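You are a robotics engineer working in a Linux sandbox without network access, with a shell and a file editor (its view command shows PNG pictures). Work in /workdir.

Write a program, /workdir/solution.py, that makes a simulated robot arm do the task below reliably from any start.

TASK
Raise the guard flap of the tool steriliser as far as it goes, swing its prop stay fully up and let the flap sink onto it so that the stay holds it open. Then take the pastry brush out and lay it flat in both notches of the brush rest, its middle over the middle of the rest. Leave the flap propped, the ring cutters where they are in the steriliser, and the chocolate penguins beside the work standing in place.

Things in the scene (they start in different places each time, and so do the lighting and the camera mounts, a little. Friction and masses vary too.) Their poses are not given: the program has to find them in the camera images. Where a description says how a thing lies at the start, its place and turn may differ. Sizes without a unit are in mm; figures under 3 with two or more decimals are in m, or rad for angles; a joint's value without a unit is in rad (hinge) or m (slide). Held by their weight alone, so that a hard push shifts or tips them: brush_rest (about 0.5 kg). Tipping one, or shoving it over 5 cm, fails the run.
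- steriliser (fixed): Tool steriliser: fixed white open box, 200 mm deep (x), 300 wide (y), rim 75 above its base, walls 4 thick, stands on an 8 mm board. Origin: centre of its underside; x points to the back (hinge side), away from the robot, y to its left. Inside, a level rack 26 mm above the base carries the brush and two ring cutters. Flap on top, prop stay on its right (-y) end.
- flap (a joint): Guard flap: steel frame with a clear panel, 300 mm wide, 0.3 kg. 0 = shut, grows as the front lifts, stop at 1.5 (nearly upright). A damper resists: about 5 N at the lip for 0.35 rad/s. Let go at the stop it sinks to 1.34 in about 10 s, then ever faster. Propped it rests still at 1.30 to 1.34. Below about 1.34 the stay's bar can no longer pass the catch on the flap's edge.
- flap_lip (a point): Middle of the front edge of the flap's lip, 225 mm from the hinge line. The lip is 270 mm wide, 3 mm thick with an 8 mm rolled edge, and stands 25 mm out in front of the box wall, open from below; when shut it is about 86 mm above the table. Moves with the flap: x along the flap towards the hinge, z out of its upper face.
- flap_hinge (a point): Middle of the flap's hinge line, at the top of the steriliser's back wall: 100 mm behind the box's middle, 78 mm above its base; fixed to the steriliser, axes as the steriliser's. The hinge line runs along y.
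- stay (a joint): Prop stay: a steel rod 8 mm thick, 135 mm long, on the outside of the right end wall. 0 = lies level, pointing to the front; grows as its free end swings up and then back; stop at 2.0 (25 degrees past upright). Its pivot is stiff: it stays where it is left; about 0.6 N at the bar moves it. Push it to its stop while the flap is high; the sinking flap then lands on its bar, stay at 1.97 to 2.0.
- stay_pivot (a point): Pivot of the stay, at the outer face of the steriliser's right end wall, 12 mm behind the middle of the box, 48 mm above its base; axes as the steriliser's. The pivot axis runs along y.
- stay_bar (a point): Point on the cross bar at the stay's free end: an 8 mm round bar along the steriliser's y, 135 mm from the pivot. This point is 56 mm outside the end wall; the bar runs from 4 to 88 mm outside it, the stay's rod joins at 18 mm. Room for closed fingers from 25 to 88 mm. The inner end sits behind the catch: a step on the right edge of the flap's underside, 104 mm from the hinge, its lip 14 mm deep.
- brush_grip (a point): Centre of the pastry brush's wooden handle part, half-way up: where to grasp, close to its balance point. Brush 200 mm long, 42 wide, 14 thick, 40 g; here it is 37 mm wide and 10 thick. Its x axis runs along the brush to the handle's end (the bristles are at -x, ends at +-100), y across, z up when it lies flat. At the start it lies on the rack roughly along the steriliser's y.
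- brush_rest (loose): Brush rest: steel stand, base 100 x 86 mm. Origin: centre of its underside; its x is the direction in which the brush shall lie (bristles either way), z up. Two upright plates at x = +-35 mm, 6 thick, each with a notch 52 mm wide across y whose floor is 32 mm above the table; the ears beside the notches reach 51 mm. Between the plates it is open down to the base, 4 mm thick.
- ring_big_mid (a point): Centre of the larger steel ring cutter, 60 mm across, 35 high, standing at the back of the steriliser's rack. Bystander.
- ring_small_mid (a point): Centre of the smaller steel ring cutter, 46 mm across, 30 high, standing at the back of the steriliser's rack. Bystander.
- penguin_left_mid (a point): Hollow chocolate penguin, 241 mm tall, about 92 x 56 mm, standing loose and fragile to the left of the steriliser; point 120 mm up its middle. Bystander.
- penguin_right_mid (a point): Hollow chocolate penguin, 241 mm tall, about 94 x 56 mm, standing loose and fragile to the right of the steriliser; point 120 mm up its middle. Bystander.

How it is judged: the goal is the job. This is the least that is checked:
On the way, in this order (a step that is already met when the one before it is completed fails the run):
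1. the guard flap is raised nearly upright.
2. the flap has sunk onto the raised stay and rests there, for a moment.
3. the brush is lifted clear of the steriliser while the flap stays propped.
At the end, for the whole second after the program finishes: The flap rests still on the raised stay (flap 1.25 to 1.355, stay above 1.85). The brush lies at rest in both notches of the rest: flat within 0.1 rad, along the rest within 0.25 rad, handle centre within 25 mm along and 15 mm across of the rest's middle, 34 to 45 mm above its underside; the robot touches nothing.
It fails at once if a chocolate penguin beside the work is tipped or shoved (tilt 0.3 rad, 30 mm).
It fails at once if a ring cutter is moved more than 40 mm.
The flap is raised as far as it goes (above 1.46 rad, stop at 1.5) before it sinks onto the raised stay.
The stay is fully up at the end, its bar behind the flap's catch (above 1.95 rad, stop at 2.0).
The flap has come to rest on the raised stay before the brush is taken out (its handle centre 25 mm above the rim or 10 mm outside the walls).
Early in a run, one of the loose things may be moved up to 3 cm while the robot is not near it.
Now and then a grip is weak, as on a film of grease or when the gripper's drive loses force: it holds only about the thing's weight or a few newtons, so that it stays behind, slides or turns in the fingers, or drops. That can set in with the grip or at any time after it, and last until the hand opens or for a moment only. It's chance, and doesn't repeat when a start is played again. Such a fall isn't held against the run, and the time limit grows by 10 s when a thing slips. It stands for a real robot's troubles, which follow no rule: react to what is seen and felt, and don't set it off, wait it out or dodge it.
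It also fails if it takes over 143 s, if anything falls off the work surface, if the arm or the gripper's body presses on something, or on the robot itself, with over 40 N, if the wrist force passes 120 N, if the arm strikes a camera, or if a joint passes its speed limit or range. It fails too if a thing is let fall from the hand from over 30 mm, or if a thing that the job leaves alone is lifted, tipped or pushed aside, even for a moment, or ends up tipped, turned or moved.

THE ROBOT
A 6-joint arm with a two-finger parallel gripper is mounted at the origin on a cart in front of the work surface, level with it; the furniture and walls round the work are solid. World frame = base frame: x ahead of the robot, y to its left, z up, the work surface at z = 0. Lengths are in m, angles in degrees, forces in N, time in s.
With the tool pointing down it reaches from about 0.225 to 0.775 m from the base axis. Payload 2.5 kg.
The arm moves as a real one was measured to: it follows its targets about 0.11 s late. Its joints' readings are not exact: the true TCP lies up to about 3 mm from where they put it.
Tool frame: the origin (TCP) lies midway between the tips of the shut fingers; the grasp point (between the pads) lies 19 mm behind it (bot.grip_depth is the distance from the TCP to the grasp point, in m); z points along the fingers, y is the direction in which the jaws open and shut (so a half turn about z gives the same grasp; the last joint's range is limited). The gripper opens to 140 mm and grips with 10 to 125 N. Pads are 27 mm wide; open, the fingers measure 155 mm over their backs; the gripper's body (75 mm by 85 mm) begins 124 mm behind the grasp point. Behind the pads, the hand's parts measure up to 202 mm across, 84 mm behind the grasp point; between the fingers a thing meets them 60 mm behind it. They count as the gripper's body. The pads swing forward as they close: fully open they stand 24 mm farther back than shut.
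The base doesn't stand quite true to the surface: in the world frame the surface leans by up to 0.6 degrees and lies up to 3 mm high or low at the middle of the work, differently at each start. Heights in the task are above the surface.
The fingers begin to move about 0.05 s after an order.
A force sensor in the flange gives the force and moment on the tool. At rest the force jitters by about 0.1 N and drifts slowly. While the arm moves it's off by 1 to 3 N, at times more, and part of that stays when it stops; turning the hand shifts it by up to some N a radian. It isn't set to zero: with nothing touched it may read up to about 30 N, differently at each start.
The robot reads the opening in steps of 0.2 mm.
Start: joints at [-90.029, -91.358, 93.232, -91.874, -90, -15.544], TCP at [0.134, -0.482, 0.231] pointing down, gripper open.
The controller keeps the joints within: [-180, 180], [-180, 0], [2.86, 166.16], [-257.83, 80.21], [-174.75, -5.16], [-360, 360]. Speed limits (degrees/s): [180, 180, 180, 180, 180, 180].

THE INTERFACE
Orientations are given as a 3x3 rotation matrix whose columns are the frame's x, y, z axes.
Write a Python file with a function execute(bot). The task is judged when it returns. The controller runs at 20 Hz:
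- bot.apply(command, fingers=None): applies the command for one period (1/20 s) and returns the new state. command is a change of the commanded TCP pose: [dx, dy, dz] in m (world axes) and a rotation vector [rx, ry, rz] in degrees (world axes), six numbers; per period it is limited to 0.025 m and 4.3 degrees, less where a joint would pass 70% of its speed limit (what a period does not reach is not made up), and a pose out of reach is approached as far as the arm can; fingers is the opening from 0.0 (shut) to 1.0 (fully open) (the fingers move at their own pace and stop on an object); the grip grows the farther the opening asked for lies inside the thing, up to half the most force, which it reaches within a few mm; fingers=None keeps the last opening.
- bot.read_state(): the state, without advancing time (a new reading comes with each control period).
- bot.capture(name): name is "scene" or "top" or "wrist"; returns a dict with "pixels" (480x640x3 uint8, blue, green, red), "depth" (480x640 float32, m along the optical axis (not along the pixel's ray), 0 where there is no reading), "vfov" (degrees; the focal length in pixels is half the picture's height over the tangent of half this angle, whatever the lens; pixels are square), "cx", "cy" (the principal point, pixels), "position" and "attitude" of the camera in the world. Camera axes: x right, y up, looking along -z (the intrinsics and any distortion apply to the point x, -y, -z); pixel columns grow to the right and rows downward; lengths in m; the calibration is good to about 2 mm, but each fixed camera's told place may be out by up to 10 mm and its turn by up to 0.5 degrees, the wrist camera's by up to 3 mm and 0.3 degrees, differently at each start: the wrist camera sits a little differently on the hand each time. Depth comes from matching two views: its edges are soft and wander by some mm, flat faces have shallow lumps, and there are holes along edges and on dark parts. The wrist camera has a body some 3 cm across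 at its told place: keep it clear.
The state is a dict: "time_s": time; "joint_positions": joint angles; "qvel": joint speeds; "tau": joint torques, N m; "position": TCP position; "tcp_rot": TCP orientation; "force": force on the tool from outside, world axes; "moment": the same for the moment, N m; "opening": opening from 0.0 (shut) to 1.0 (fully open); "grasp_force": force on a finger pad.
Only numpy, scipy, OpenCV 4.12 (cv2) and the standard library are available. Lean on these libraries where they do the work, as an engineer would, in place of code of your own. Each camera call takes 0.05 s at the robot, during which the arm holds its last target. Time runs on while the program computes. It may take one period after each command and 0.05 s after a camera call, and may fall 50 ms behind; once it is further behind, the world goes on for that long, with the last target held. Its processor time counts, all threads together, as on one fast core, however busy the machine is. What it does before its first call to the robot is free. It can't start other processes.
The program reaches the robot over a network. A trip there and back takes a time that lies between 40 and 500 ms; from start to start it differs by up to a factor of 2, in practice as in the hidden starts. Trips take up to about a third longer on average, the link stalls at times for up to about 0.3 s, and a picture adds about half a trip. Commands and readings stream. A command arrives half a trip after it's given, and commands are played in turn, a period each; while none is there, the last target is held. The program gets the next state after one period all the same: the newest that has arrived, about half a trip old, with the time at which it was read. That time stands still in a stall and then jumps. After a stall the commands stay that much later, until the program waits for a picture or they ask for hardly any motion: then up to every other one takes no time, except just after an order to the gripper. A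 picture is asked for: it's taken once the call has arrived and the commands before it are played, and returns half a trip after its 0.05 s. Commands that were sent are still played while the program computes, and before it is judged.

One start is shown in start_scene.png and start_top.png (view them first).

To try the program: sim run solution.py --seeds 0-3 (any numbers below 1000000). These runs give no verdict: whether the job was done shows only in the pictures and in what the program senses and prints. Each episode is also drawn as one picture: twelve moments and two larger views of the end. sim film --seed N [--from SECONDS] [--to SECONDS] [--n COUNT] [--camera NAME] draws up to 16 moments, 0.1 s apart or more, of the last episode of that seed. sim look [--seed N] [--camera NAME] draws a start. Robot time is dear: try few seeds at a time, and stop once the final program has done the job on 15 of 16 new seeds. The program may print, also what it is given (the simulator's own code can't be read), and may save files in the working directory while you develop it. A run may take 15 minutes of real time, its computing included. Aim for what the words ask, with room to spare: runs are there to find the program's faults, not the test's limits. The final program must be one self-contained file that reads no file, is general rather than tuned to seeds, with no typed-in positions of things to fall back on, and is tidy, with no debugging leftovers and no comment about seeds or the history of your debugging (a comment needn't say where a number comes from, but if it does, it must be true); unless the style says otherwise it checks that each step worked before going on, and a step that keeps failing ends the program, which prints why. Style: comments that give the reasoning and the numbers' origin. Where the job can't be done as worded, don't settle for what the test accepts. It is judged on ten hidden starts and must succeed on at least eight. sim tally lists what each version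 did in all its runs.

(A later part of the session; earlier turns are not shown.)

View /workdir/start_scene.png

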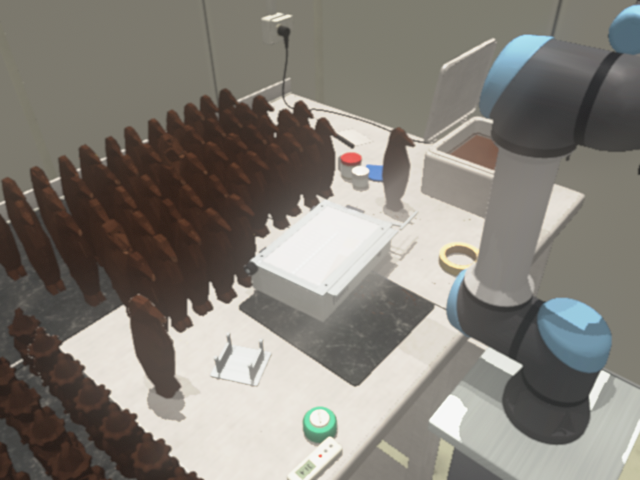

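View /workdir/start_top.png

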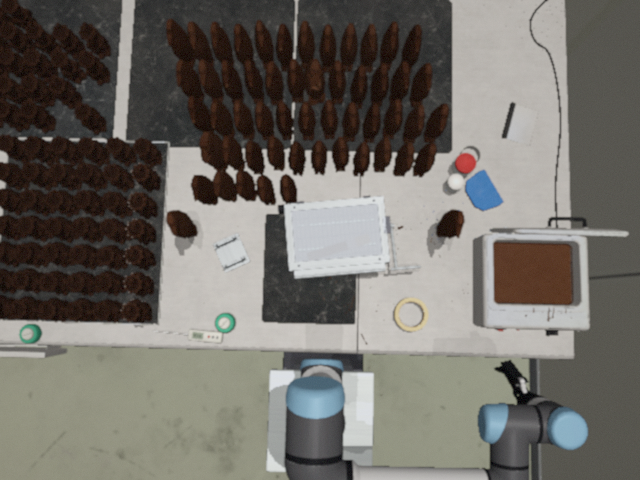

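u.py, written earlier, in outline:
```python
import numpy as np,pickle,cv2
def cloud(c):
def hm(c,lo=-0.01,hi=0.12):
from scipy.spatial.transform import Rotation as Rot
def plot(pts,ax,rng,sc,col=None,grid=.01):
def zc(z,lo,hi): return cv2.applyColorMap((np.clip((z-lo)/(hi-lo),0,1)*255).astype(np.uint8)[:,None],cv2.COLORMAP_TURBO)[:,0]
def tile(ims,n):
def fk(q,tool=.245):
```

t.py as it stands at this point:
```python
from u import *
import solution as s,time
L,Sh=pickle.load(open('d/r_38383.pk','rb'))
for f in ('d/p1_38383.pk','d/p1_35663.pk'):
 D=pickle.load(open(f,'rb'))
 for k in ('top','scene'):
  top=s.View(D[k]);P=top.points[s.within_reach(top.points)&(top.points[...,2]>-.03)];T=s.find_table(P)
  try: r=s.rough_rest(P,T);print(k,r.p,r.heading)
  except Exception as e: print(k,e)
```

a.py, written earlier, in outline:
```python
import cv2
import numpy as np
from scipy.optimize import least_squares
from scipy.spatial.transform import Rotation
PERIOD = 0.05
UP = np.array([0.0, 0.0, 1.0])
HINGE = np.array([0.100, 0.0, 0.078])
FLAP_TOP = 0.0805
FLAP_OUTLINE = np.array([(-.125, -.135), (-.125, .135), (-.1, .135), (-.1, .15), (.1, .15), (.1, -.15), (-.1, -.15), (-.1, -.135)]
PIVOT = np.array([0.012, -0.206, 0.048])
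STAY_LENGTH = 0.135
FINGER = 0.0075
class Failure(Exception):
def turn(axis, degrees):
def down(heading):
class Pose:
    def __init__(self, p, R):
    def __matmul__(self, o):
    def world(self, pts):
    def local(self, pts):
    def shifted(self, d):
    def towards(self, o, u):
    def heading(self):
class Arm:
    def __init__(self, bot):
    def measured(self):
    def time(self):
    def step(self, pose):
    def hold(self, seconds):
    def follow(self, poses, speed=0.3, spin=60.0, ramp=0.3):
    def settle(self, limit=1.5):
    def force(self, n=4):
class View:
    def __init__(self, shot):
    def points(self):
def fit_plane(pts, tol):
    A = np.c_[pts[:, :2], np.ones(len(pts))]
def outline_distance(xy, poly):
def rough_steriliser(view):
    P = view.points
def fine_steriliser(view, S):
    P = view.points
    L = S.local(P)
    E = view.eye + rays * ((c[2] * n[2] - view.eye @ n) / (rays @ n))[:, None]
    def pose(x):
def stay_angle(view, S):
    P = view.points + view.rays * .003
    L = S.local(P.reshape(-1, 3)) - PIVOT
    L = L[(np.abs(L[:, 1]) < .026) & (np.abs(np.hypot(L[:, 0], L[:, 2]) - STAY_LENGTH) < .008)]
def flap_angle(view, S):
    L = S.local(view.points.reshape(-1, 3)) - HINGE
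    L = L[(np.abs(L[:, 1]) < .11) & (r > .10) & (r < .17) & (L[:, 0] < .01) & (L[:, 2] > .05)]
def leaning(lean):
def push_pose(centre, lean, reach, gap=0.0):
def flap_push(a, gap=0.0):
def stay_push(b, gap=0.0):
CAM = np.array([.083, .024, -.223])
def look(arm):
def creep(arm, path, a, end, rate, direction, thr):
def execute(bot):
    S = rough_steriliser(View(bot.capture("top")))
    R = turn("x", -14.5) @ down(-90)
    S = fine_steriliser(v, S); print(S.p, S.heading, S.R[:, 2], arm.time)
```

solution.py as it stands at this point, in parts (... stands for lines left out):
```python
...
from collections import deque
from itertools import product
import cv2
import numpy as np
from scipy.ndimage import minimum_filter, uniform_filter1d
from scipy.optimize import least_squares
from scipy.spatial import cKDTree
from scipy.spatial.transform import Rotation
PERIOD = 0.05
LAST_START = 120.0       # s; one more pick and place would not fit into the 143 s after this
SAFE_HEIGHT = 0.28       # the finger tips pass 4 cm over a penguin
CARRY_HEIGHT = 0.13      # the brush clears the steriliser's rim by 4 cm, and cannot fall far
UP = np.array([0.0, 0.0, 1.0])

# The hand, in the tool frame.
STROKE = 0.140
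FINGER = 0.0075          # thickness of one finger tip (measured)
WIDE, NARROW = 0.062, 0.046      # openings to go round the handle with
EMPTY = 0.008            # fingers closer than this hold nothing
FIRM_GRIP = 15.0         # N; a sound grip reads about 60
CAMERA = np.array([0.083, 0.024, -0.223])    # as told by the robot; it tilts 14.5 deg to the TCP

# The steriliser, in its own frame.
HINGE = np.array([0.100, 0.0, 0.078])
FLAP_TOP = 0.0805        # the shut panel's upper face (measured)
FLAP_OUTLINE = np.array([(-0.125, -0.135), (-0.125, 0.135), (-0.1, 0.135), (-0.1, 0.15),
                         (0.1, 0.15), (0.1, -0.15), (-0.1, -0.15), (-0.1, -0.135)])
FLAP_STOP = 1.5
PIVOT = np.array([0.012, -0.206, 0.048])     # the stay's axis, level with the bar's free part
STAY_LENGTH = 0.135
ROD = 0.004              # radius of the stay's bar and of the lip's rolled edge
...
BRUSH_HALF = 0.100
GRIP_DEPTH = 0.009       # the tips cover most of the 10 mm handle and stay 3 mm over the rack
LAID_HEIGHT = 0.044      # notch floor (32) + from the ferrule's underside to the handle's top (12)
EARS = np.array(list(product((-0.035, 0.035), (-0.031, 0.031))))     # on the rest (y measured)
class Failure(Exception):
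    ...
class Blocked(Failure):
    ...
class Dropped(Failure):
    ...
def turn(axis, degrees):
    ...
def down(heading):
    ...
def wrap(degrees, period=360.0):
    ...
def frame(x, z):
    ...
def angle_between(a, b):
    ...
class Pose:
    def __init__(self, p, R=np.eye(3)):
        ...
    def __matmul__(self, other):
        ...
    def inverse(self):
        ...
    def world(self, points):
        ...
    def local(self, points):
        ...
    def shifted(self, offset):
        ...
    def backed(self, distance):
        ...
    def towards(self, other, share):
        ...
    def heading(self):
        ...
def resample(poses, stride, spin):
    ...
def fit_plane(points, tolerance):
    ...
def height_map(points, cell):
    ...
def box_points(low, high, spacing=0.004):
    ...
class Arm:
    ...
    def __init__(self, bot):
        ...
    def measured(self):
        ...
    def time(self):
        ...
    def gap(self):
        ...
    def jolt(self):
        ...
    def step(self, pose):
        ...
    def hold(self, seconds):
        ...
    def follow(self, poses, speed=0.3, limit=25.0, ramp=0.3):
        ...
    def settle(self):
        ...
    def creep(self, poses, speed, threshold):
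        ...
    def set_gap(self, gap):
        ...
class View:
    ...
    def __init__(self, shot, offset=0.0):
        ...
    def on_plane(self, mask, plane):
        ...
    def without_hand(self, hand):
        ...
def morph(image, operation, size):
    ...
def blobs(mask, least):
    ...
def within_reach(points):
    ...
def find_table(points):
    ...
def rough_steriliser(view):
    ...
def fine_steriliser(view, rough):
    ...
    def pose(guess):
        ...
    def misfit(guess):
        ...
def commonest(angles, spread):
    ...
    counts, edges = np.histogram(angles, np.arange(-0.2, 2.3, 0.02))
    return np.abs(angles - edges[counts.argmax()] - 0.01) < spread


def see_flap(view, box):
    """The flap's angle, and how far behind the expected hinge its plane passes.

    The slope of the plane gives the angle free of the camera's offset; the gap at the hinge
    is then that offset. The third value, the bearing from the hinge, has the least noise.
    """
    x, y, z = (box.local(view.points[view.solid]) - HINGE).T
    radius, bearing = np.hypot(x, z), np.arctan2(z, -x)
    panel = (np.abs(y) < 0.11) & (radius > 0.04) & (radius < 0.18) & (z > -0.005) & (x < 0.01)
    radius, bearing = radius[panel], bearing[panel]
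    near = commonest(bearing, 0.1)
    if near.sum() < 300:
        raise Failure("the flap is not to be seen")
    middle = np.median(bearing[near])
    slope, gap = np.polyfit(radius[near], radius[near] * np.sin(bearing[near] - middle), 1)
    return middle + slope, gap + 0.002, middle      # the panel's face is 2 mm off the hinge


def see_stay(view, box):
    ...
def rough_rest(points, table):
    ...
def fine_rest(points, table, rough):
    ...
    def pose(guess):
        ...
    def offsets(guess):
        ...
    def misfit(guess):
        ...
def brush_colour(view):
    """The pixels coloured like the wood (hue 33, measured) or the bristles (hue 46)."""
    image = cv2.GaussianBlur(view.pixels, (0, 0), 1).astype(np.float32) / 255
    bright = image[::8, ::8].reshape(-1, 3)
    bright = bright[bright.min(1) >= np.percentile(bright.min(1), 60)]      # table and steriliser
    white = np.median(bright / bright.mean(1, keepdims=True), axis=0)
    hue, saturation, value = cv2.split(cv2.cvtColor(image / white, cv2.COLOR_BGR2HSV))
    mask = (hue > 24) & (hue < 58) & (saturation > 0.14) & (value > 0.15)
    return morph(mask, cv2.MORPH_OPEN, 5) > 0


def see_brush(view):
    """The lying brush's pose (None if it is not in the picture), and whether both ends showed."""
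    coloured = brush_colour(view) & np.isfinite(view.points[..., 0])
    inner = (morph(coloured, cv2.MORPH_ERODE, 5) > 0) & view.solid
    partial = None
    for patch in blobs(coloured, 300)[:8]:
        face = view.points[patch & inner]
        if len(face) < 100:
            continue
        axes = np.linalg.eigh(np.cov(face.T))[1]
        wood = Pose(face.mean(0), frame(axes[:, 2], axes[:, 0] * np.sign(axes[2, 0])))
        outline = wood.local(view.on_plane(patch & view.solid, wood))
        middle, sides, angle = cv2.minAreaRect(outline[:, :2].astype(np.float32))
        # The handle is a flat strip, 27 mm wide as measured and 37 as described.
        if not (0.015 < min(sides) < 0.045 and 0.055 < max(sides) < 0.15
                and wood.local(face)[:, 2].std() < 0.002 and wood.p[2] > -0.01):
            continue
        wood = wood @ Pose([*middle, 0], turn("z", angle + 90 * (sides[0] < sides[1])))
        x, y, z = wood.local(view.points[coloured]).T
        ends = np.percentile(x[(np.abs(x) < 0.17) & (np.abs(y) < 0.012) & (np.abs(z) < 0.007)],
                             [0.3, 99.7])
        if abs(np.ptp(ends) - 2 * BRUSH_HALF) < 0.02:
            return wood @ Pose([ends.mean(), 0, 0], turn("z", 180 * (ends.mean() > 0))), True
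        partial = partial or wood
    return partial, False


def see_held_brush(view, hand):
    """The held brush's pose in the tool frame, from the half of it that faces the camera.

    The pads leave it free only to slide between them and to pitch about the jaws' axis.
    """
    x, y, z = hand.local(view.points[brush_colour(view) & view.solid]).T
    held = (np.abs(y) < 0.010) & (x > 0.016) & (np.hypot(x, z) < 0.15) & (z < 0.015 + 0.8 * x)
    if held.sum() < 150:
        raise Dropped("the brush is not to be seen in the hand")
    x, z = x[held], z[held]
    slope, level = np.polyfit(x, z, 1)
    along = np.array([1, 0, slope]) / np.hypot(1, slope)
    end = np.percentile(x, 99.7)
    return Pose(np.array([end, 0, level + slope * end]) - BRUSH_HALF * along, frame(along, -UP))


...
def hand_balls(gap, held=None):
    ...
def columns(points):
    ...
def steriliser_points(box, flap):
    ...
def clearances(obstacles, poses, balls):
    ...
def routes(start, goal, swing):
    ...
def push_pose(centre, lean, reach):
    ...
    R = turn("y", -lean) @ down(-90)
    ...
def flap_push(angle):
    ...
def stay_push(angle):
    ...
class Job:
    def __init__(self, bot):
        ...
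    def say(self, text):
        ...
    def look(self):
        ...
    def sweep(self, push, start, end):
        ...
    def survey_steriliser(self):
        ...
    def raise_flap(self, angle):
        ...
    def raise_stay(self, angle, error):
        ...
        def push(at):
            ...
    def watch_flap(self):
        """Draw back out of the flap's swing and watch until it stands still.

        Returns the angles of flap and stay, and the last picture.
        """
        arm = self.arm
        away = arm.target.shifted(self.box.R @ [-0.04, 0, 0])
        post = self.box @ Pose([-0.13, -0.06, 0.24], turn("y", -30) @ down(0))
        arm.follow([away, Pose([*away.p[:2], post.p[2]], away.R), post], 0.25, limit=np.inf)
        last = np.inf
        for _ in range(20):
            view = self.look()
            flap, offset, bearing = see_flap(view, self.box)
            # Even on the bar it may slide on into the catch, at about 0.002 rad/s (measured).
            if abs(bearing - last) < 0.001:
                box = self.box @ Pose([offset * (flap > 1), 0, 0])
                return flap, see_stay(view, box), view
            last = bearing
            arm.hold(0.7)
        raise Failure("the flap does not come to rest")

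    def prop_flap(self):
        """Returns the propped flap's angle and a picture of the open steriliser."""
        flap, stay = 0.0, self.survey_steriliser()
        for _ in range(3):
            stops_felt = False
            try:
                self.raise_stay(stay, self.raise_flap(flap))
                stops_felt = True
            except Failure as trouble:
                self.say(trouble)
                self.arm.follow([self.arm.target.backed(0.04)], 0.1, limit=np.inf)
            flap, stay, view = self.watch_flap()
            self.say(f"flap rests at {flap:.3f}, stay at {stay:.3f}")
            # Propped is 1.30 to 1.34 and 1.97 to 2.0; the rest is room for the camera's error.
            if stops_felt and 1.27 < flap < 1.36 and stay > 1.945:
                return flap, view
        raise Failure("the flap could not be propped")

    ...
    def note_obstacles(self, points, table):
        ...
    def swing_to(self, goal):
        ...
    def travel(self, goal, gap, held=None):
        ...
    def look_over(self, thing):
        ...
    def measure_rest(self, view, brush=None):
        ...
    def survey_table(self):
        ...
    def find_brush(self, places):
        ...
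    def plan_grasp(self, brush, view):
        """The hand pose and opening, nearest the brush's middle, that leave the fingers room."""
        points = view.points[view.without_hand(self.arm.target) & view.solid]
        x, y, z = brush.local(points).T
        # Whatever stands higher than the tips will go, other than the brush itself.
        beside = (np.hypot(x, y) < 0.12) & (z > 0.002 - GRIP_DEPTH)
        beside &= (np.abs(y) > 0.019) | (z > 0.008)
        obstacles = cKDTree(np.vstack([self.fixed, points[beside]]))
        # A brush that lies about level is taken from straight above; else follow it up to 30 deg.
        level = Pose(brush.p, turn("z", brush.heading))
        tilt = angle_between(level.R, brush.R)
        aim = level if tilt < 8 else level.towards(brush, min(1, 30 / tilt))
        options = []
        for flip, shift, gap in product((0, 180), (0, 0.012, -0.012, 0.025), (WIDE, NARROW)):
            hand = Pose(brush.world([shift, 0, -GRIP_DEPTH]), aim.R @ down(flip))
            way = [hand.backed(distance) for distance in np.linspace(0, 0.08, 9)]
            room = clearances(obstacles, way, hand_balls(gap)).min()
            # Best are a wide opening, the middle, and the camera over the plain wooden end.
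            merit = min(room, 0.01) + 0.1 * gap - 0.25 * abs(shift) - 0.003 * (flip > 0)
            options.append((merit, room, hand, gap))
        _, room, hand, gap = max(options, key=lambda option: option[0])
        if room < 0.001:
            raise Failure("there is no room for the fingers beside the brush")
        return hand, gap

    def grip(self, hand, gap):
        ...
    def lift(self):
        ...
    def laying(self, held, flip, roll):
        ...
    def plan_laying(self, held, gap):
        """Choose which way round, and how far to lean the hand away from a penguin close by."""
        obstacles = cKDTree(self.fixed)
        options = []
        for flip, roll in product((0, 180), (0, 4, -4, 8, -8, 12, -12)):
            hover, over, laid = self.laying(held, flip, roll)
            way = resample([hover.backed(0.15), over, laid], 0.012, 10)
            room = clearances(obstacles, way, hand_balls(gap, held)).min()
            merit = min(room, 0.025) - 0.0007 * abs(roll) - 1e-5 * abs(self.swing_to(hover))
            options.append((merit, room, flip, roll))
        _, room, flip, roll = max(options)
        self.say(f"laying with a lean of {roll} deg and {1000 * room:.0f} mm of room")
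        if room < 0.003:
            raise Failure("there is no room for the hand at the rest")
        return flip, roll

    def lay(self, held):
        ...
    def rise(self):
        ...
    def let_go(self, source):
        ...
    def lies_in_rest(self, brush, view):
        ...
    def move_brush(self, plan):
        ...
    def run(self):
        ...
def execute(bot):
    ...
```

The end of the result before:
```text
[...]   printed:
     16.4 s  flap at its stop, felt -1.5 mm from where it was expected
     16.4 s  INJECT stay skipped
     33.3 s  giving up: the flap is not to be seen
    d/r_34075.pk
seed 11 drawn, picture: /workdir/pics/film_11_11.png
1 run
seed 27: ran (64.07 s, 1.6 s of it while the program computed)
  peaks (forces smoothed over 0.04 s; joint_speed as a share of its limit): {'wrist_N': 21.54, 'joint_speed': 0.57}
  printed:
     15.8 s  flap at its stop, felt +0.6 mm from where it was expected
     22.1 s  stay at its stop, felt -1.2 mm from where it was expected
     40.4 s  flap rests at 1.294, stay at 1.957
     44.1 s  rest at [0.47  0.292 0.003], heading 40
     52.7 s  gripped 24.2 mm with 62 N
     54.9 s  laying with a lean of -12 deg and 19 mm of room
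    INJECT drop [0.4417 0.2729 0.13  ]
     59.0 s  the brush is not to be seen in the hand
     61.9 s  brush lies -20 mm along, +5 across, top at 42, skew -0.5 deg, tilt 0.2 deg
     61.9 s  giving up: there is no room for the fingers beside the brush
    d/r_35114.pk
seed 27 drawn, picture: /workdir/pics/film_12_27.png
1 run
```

```bash
cd /workdir; cat > t.py <<'E'
from u import *
import solution as s,time
ims=[]
for k,idx in ((35328,(-5,-4,-3,-2)),(38276,range(-13,-3)),(35114,(-2,-1))):
 L,Sh=pickle.load(open(f'd/r_{k}.pk','rb'))
 for i in idx:
  c=Sh[i];v=s.View(c);im=c['pixels'].copy()
  m=s.brush_colour(v);cs,_=cv2.findContours(m.astype(np.uint8),cv2.RETR_LIST,1);cv2.drawContours(im,cs,-1,(255,0,0),1)
  b,w=s.see_brush(v);cv2.putText(im,f"{k} {i} t={c['s']['time_s']:.1f} {b is not None} {w}",(5,20),0,.7,(0,0,255),2)
  if b: print(k,i,b.p,b.heading,b.R[:,2])
  if .1<c['s']['opening']<.2:
   try: h=s.see_held_brush(v,s.Pose(c['s']['position'],c['s']['tcp_rot']));print('held',k,i,h.p,h.R[:,0],c['s']['grasp_force'])
   except Exception as e: print(e)
  ims.append(im)
cv2.imwrite('m.png',tile(ims,4))
E
python3 t.py
```

View /workdir/m.png

```text
35328 -5 [0.5209 0.0572 0.046 ] -83.73362886704334 [0.0024 0.0088 1.    ]
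35328 -4 [0.5207 0.0567 0.0459] -83.43189632294393 [-0.0028  0.0085  1.    ]
35328 -3 [0.5205 0.0572 0.046 ] -83.80156937498955 [0.002  0.0103 0.9999]
35328 -2 [0.5228 0.0554 0.0467] 97.08070754971197 [0.0155 0.0193 0.9997]
38276 -12 [0.5317 0.0202 0.0452] -95.67481909702087 [-0.0047  0.0108  0.9999]
38276 -11 [ 0.525  -0.0169  0.0449] 83.79063023007375 [0.0143 0.0136 0.9998]
38276 -10 [ 0.5268 -0.0163  0.0456] 83.78597043588636 [0.0089 0.0137 0.9999]
38276 -9 [0.5306 0.0192 0.1357] -96.47874532070135 [0.0101 0.0139 0.9999]
held 38276 -9 [-0.0018  0.     -0.0064] [1. 0. 0.] 62.779927253723145
38276 -8 [0.4066 0.2642 0.0134] 6.745674016154532 [ 0.0336 -0.0168  0.9993]
38276 -7 [0.4067 0.264  0.0135] 6.786621139422138 [0.0299 0.0019 0.9996]
38276 -6 [0.442  0.2678 0.1378] 5.670062247459659 [ 0.0307 -0.0018  0.9995]
held 38276 -6 [-0.0018  0.     -0.0092] [1. 0. 0.] 5.970456004142761
38276 -5 [0.4061 0.265  0.0133] 6.469254603236001 [0.0321 0.0023 0.9995]
38276 -4 [0.4062 0.2639 0.0135] 6.830749911208489 [ 0.03   -0.0018  0.9995]
35114 -2 [0.4899 0.3126 0.0461] -141.1156463903439 [-0.0165  0.0073  0.9998]
35114 -1 [0.4531 0.2812 0.0448] 39.61898665921356 [-0.0154 -0.0012  0.9999]
```

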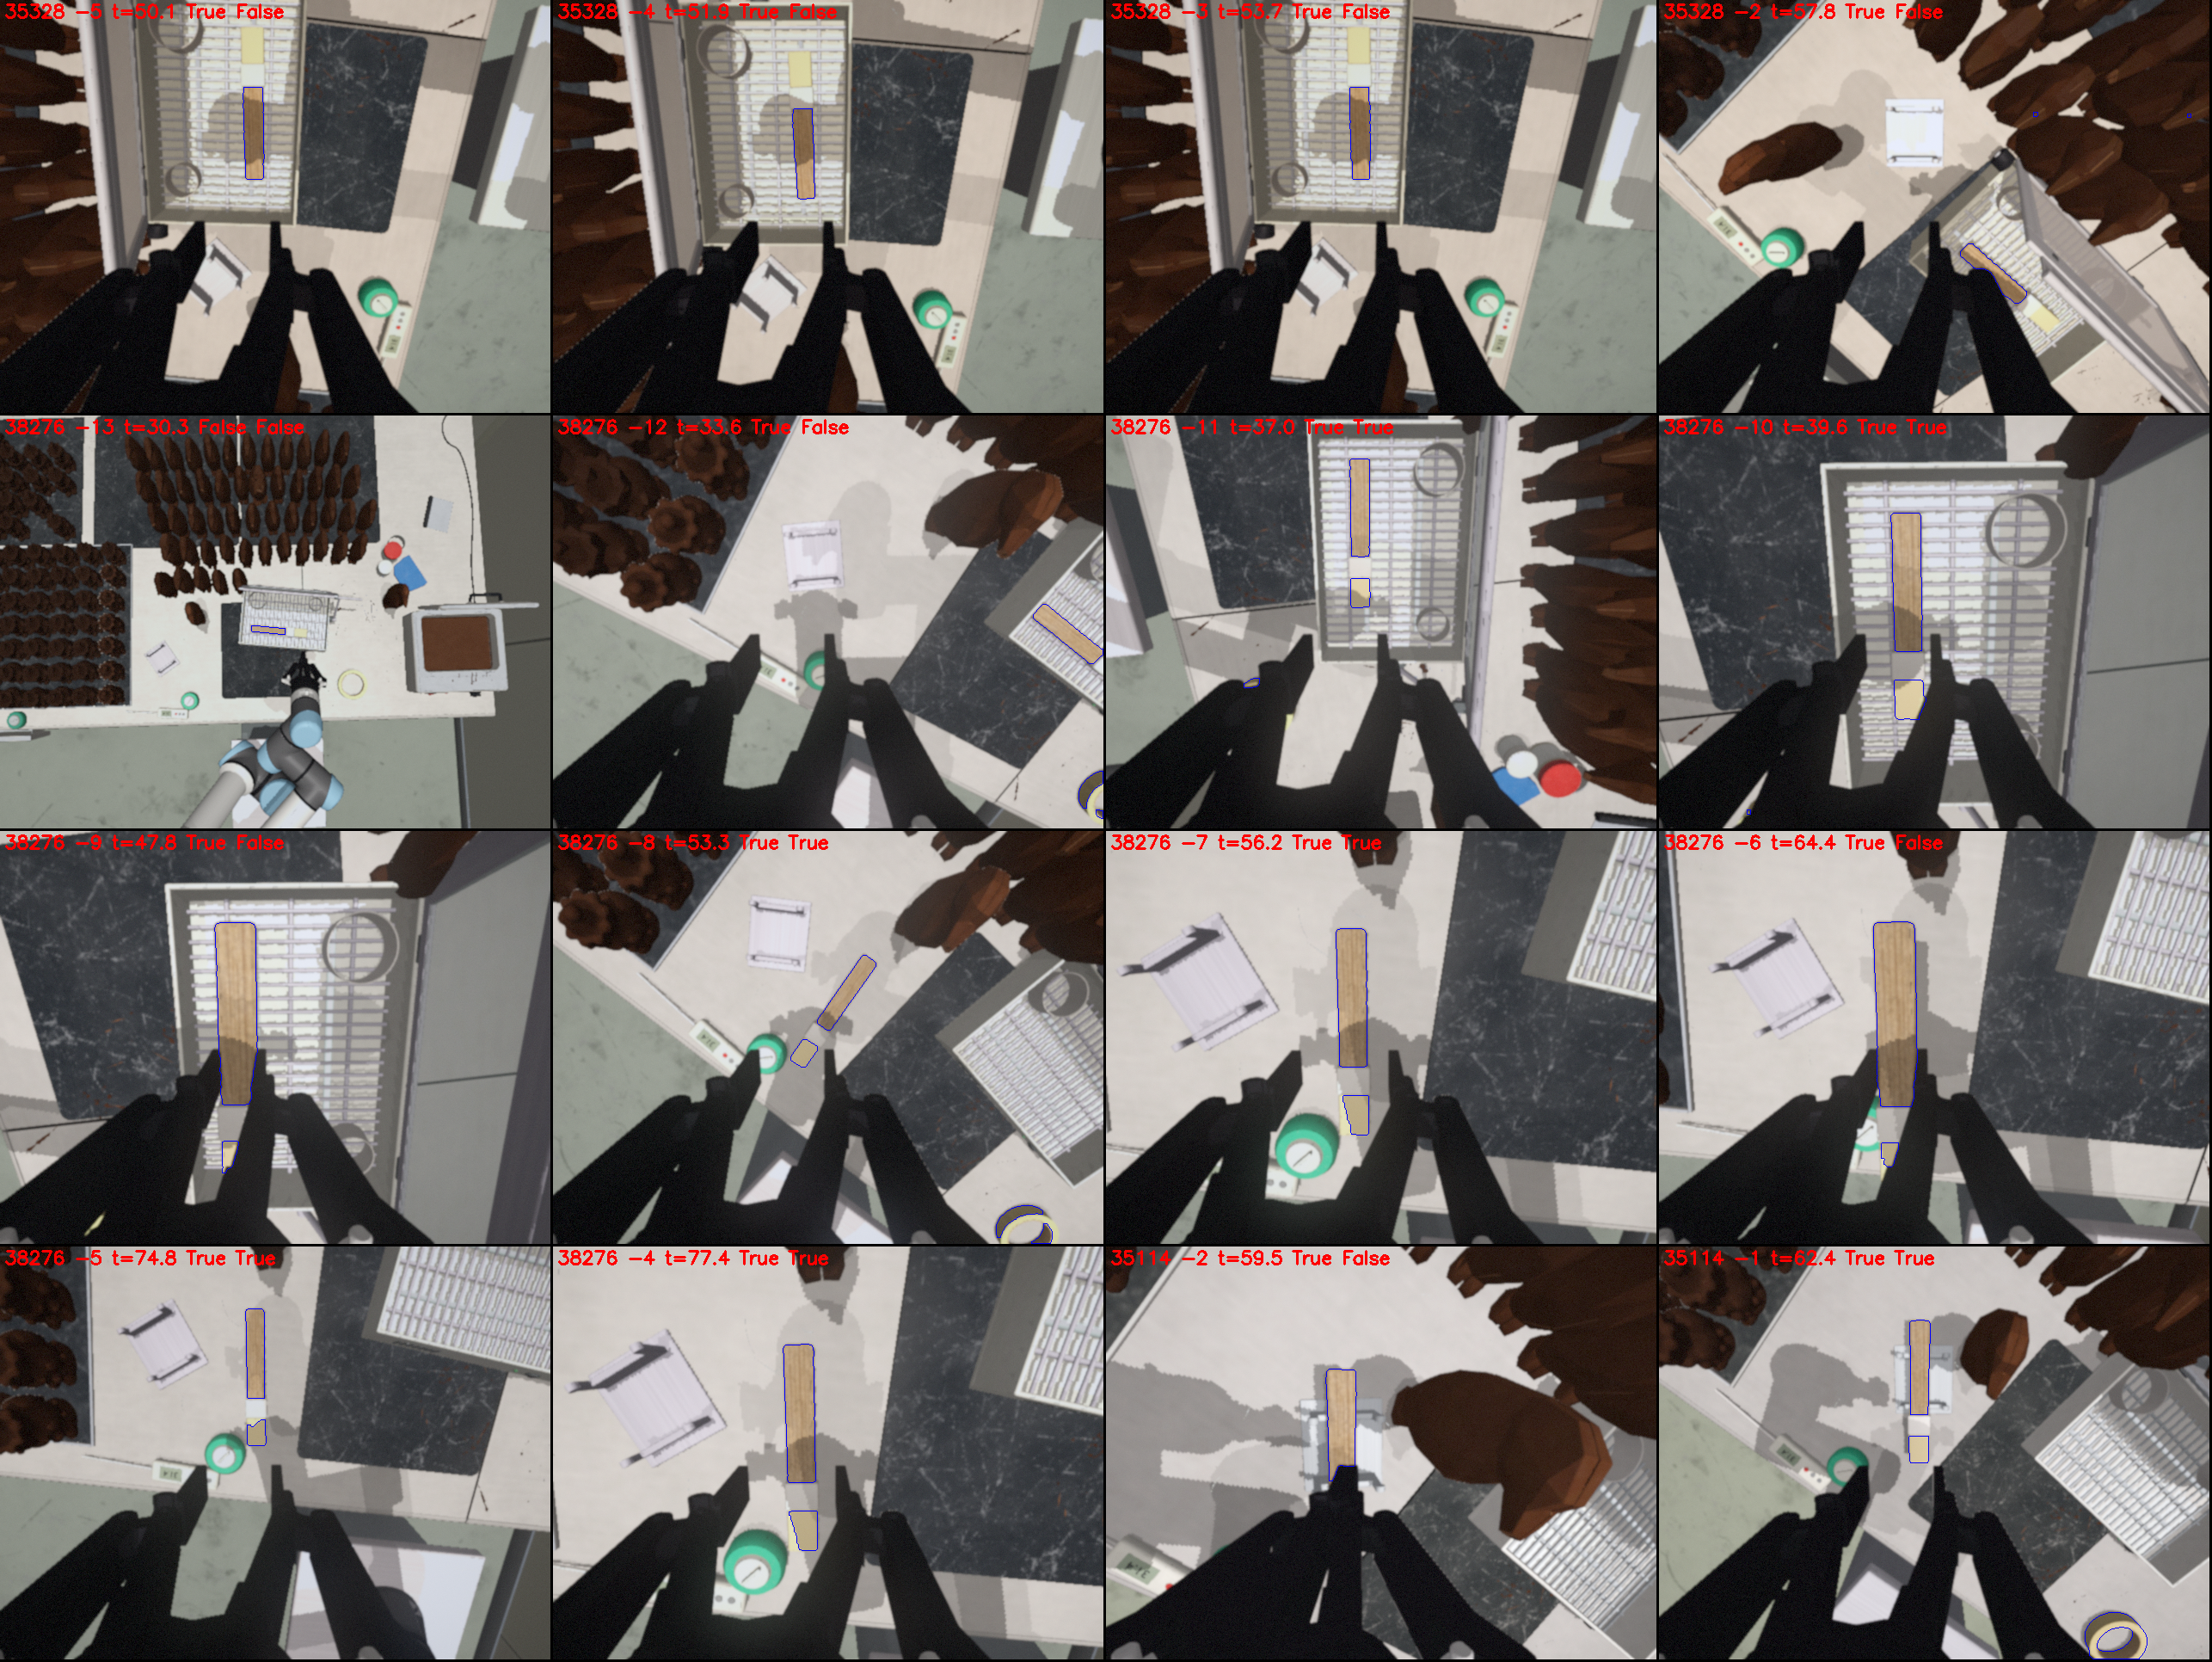

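```bash
cd /workdir; cat > ed.py <<'E'
s=open('solution.py').read()
def rep(a,b):
    global s
    assert s.count(a)==1,a
    s=s.replace(a,b)
def between(a,b,new):
    global s
    i=s.index(a);j=s.index(b,i)
    s=s[:i]+new+s[j:]
rep('''"""The pixels coloured like the wood (hue 33, measured) or the bristles (hue 46)."""''',
'''"""The pixels coloured like wood (hue 33, measured) or bristles (46, over 60 in glare)."""''')
rep("(hue < 58)","(hue < 80)")
between("        x, y, z = wood.local(view.points[coloured]).T","        if abs(np.ptp",'''        # Ferrule and bristles carry on at the handle's level; the brush ends where that stops.
        x, y, z = wood.local(view.points[view.solid]).T
        strip = np.sort(x[(np.abs(y) < 0.009) & (z > -0.004) & (z < 0.008)])
        runs = np.split(strip, np.flatnonzero(np.diff(strip) > 0.005) + 1)
        run = max(runs, key=lambda run: np.sum(np.abs(run) < 0.05))
        ends = np.percentile(run, [0.3, 99.7])
''')
rep("""    along = np.array([1, 0, slope]) / np.hypot(1, slope)
""","""    R = turn("y", -np.degrees(np.arctan(slope))) @ down(0)
""")
rep("BRUSH_HALF * along, frame(along, -UP))","BRUSH_HALF * R[:, 0], R)")
rep('''    The slope of the plane gives the angle free of the camera's offset; the gap at the hinge
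    is then that offset. The third value, the bearing from the hinge, has the least noise.
''','''    The slope of the plane gives the angle free of the camera's offset; the gap at the hinge
    is then that offset. The third value, the bearing from the hinge, has the least noise.
    All three are nan while the flap is edge-on to the camera.
''')
rep('''        raise Failure("the flap is not to be seen")''','''        return np.nan, np.nan, np.nan''')
rep("for _ in range(20):\n            view","for _ in range(35):\n            view")
rep("stay > 1.945:","stay > 1.935:")
between("        options = []\n        for flip, shift, gap","            way = [hand.backed",'''        # Only on the rest is there room under the brush for the lower tip of a leaning hand.
        x, y, z = self.rest.local(brush.p) if self.rest else (0, 0, 0)
        rolls = ROLLS if np.hypot(x, y) < 0.04 and z > 0.035 else (0,)
        options = []
        for flip, roll, shift, gap in product((0, 180), rolls, (0, 0.012, -0.012, 0.025),
                                              (WIDE, NARROW)):
            hand = Pose(brush.world([shift, 0, -GRIP_DEPTH]), aim.R @ turn("x", roll) @ down(flip))
''')
between("            # Best are a wide","            options.append((merit, room, hand",'''            # Best are a wide opening, the middle, no lean, and the camera over the wooden end.
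            merit = (min(room, 0.012) + 0.1 * gap - 0.25 * abs(shift) - 0.0004 * abs(roll)
                     - 0.003 * (flip > 0))
''')
rep("product((0, 180), (0, 4, -4, 8, -8, 12, -12))","product((0, 180), ROLLS)")
rep("min(room, 0.025) - 0.0007","min(room, 0.022) - 0.0007")
rep("EMPTY = 0.008","ROLLS = range(-20, 21, 4)        # leans that take the hand's wide part away from a penguin\nEMPTY = 0.008")
open('solution.py','w').write(s)
E
python3 ed.py; cat > t.py <<'E'
from u import *
import solution as s,glob
for f in sorted(glob.glob('d/r_*')):
 L,Sh=pickle.load(open(f,'rb'));o=[]
 for i,c in enumerate(Sh):
  if c['name']!='wrist' or i<3: continue
  v=s.View(c);b,w=s.see_brush(v)
  if .1<c['s']['opening']<.2:
   h=s.see_held_brush(v,s.Pose(c['s']['position'],c['s']['tcp_rot']));o.append(f"H{np.round(h.p[[0,2]]*1e3,1)}{np.degrees(h.R[2,0]):.1f}")
  else: o.append(f"{np.round(b.p[:2]*1e3).astype(int)}{b.heading:.0f}" if w else '?' if b else '-')
 print(f,' '.join(o[-12:]))
E
python3 t.py
mk(){ (cat solution.py; echo "MODE='$1';SKIP=$2"; cat inj.txt wrap.txt) > dev_$1.py; }
mk shift 0; mk rim 1; mk near 0
sim run dev_shift.py --seeds 8; sim run dev_rim.py --seeds 11;  sim run dev_near.py --seeds 27
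```

```text
d/r_34075.pk [505   4]80 [505   3]80 [505   4]80 [505   4]80 [505   3]80 [505   4]80 [505   4]80 [505   4]80 [505   4]80
d/r_35114.pk [542 -27]86 [542 -27]86 [542 -27]86 [542 -27]86 [542 -27]86 [542 -27]86 [542 -27]86 [548 -23]86 [548 -22]86 H[-1.6 -8.3]0.1 ? [454 282]40
d/r_35328.pk [520  19]96 [521  19]96 [521  19]96 [521  19]96 [521  18]96 - [525  20]97 [525  21]96 [525  21]97 [524  21]96 [527  21]97 [525  21]97
d/r_35663.pk [516 -26]80 [516 -26]80 [516 -27]80 [516 -26]80 [520 -26]80 [521 -27]80 H[-1.  -8.6]0.3 H[-1.5 -8.5]0.2 [537 411]29
d/r_35745.pk [500 -52]90 [500 -51]90 [500 -52]90 [500 -52]90 [500 -52]90 [501 -52]90 [501 -52]90 - [505 -51]89 H[-1.2 -8.6]0.5 H[-1.4 -8.6]0.6 [389 414]19
d/r_38276.pk ? [525 -16]84 [527 -15]84 H[-1.8 -6.4]0.9 [407 264]7 [407 264]7 H[-1.8 -9.2]1.8 [407 265]6 [407 264]7 H[-1.3 -8.7]1.8 H[-1.3 -8.6]1.7 [442 401]35
d/r_38383.pk [524  15]100 [524  15]100 [524  15]100 [524  16]100 [524  16]100 [524  16]100 [524  16]100 [530  18]100 [528  15]100 H[-2.3 -5.5]-0.2 H[-2.3 -5.5]-0.1 [520 373]43
seed 8: ran (138.54 s, 3.81 s of it while the program computed)
  peaks (forces smoothed over 0.04 s; joint_speed as a share of its limit): {'wrist_N': 62.81, 'joint_speed': 0.53}
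  printed:
     16.3 s  flap at its stop, felt -1.4 mm from where it was expected
     22.5 s  stay at its stop, felt -0.9 mm from where it was expected
     39.4 s  flap rests at 1.296, stay at 1.963
     44.0 s  rest at [0.567 0.293 0.001], heading 49
     53.1 s  gripped 24.1 mm with 62 N
    INJECT rest error
     55.5 s  laying with a lean of 0 deg and 7 mm of room
     63.8 s  the hand ran into something
     92.6 s  gripped 24.1 mm with 62 N
     95.0 s  laying with a lean of 0 deg and -5 mm of room
     95.0 s  there is no room for the hand at the rest
    120.0 s  gripped 24.1 mm with 62 N
    122.4 s  laying with a lean of 0 deg and -5 mm of room
    122.4 s  there is no room for the hand at the rest
    136.0 s  giving up: the brush could not be laid in the rest
    d/r_35328.pk
seed 8 drawn, picture: /workdir/pics/film_13_8.png
1 run
seed 11: stopped at 132.54 s: the program stopped with an error, or used up its computing time (132.54 s, 1.89 s of it while the program computed)
  peaks (forces smoothed over 0.04 s; joint_speed as a share of its limit): {'wrist_N': 30.75, 'joint_speed': 0.52}
  printed:
    Traceback (most recent call last):
      File "/workdir/dev_rim.py", line 1056, in execute
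        pickle.dump((b.log, b.shots), open(k, 'wb'))
        ~~~~~~~~~~~^^^^^^^^^^^^^^^^^^^^^^^^^^^^^^^^^
    OSError: [Errno 27] File too large
     16.3 s  flap at its stop, felt -1.4 mm from where it was expected
     16.3 s  INJECT stay skipped
     45.8 s  flap rests at -0.005, stay at 0.074
     58.1 s  flap at its stop, felt -1.3 mm from where it was expected
     64.6 s  stay at its stop, felt -0.8 mm from where it was expected
     82.1 s  flap rests at 1.293, stay at 1.958
     87.1 s  rest at [ 0.52   0.404 -0.003], heading 51
     97.1 s  gripped 24.1 mm with 63 N
     99.5 s  laying with a lean of 0 deg and 28 mm of room
    INJECT drop [0.4726 0.0622 0.13  ]
    102.0 s  the brush slipped out of the fingers
    113.6 s  gripped 24.2 mm with 62 N
    115.6 s  laying with a lean of 0 deg and 28 mm of room
    127.5 s  notches felt -1.4 mm from where expected
    131.5 s  brush lies +2 mm along, -1 across, top at 42, skew +0.3 deg, tilt 1.5 deg
    131.5 s  done: the flap is propped and the brush lies in its rest
    d/r_34075.pk
seed 11 drawn, picture: /workdir/pics/film_14_11.png
1 run
seed 27: ran (97.77 s, 2.0 s of it while the program computed)
  peaks (forces smoothed over 0.04 s; joint_speed as a share of its limit): {'wrist_N': 18.86, 'joint_speed': 0.57}
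  printed:
     15.4 s  flap at its stop, felt -0.5 mm from where it was expected
     21.8 s  stay at its stop, felt -0.9 mm from where it was expected
     40.2 s  flap rests at 1.293, stay at 1.959
     43.9 s  rest at [0.47  0.293 0.003], heading 41
     52.8 s  gripped 24.2 mm with 63 N
     55.0 s  laying with a lean of 12 deg and 22 mm of room
    INJECT drop [0.4302 0.2806 0.13  ]
     60.4 s  the brush slipped out of the fingers
     78.1 s  gripped 24.2 mm with 62 N
     80.4 s  laying with a lean of 12 deg and 22 mm of room
     89.2 s  notches felt -1.4 mm from where expected
     95.7 s  brush lies -1 mm along, -2 across, top at 43, skew +0.6 deg, tilt 1.4 deg
     95.7 s  done: the flap is propped and the brush lies in its rest
    d/r_35114.pk
seed 27 drawn, picture: /workdir/pics/film_15_27.png
1 run
```

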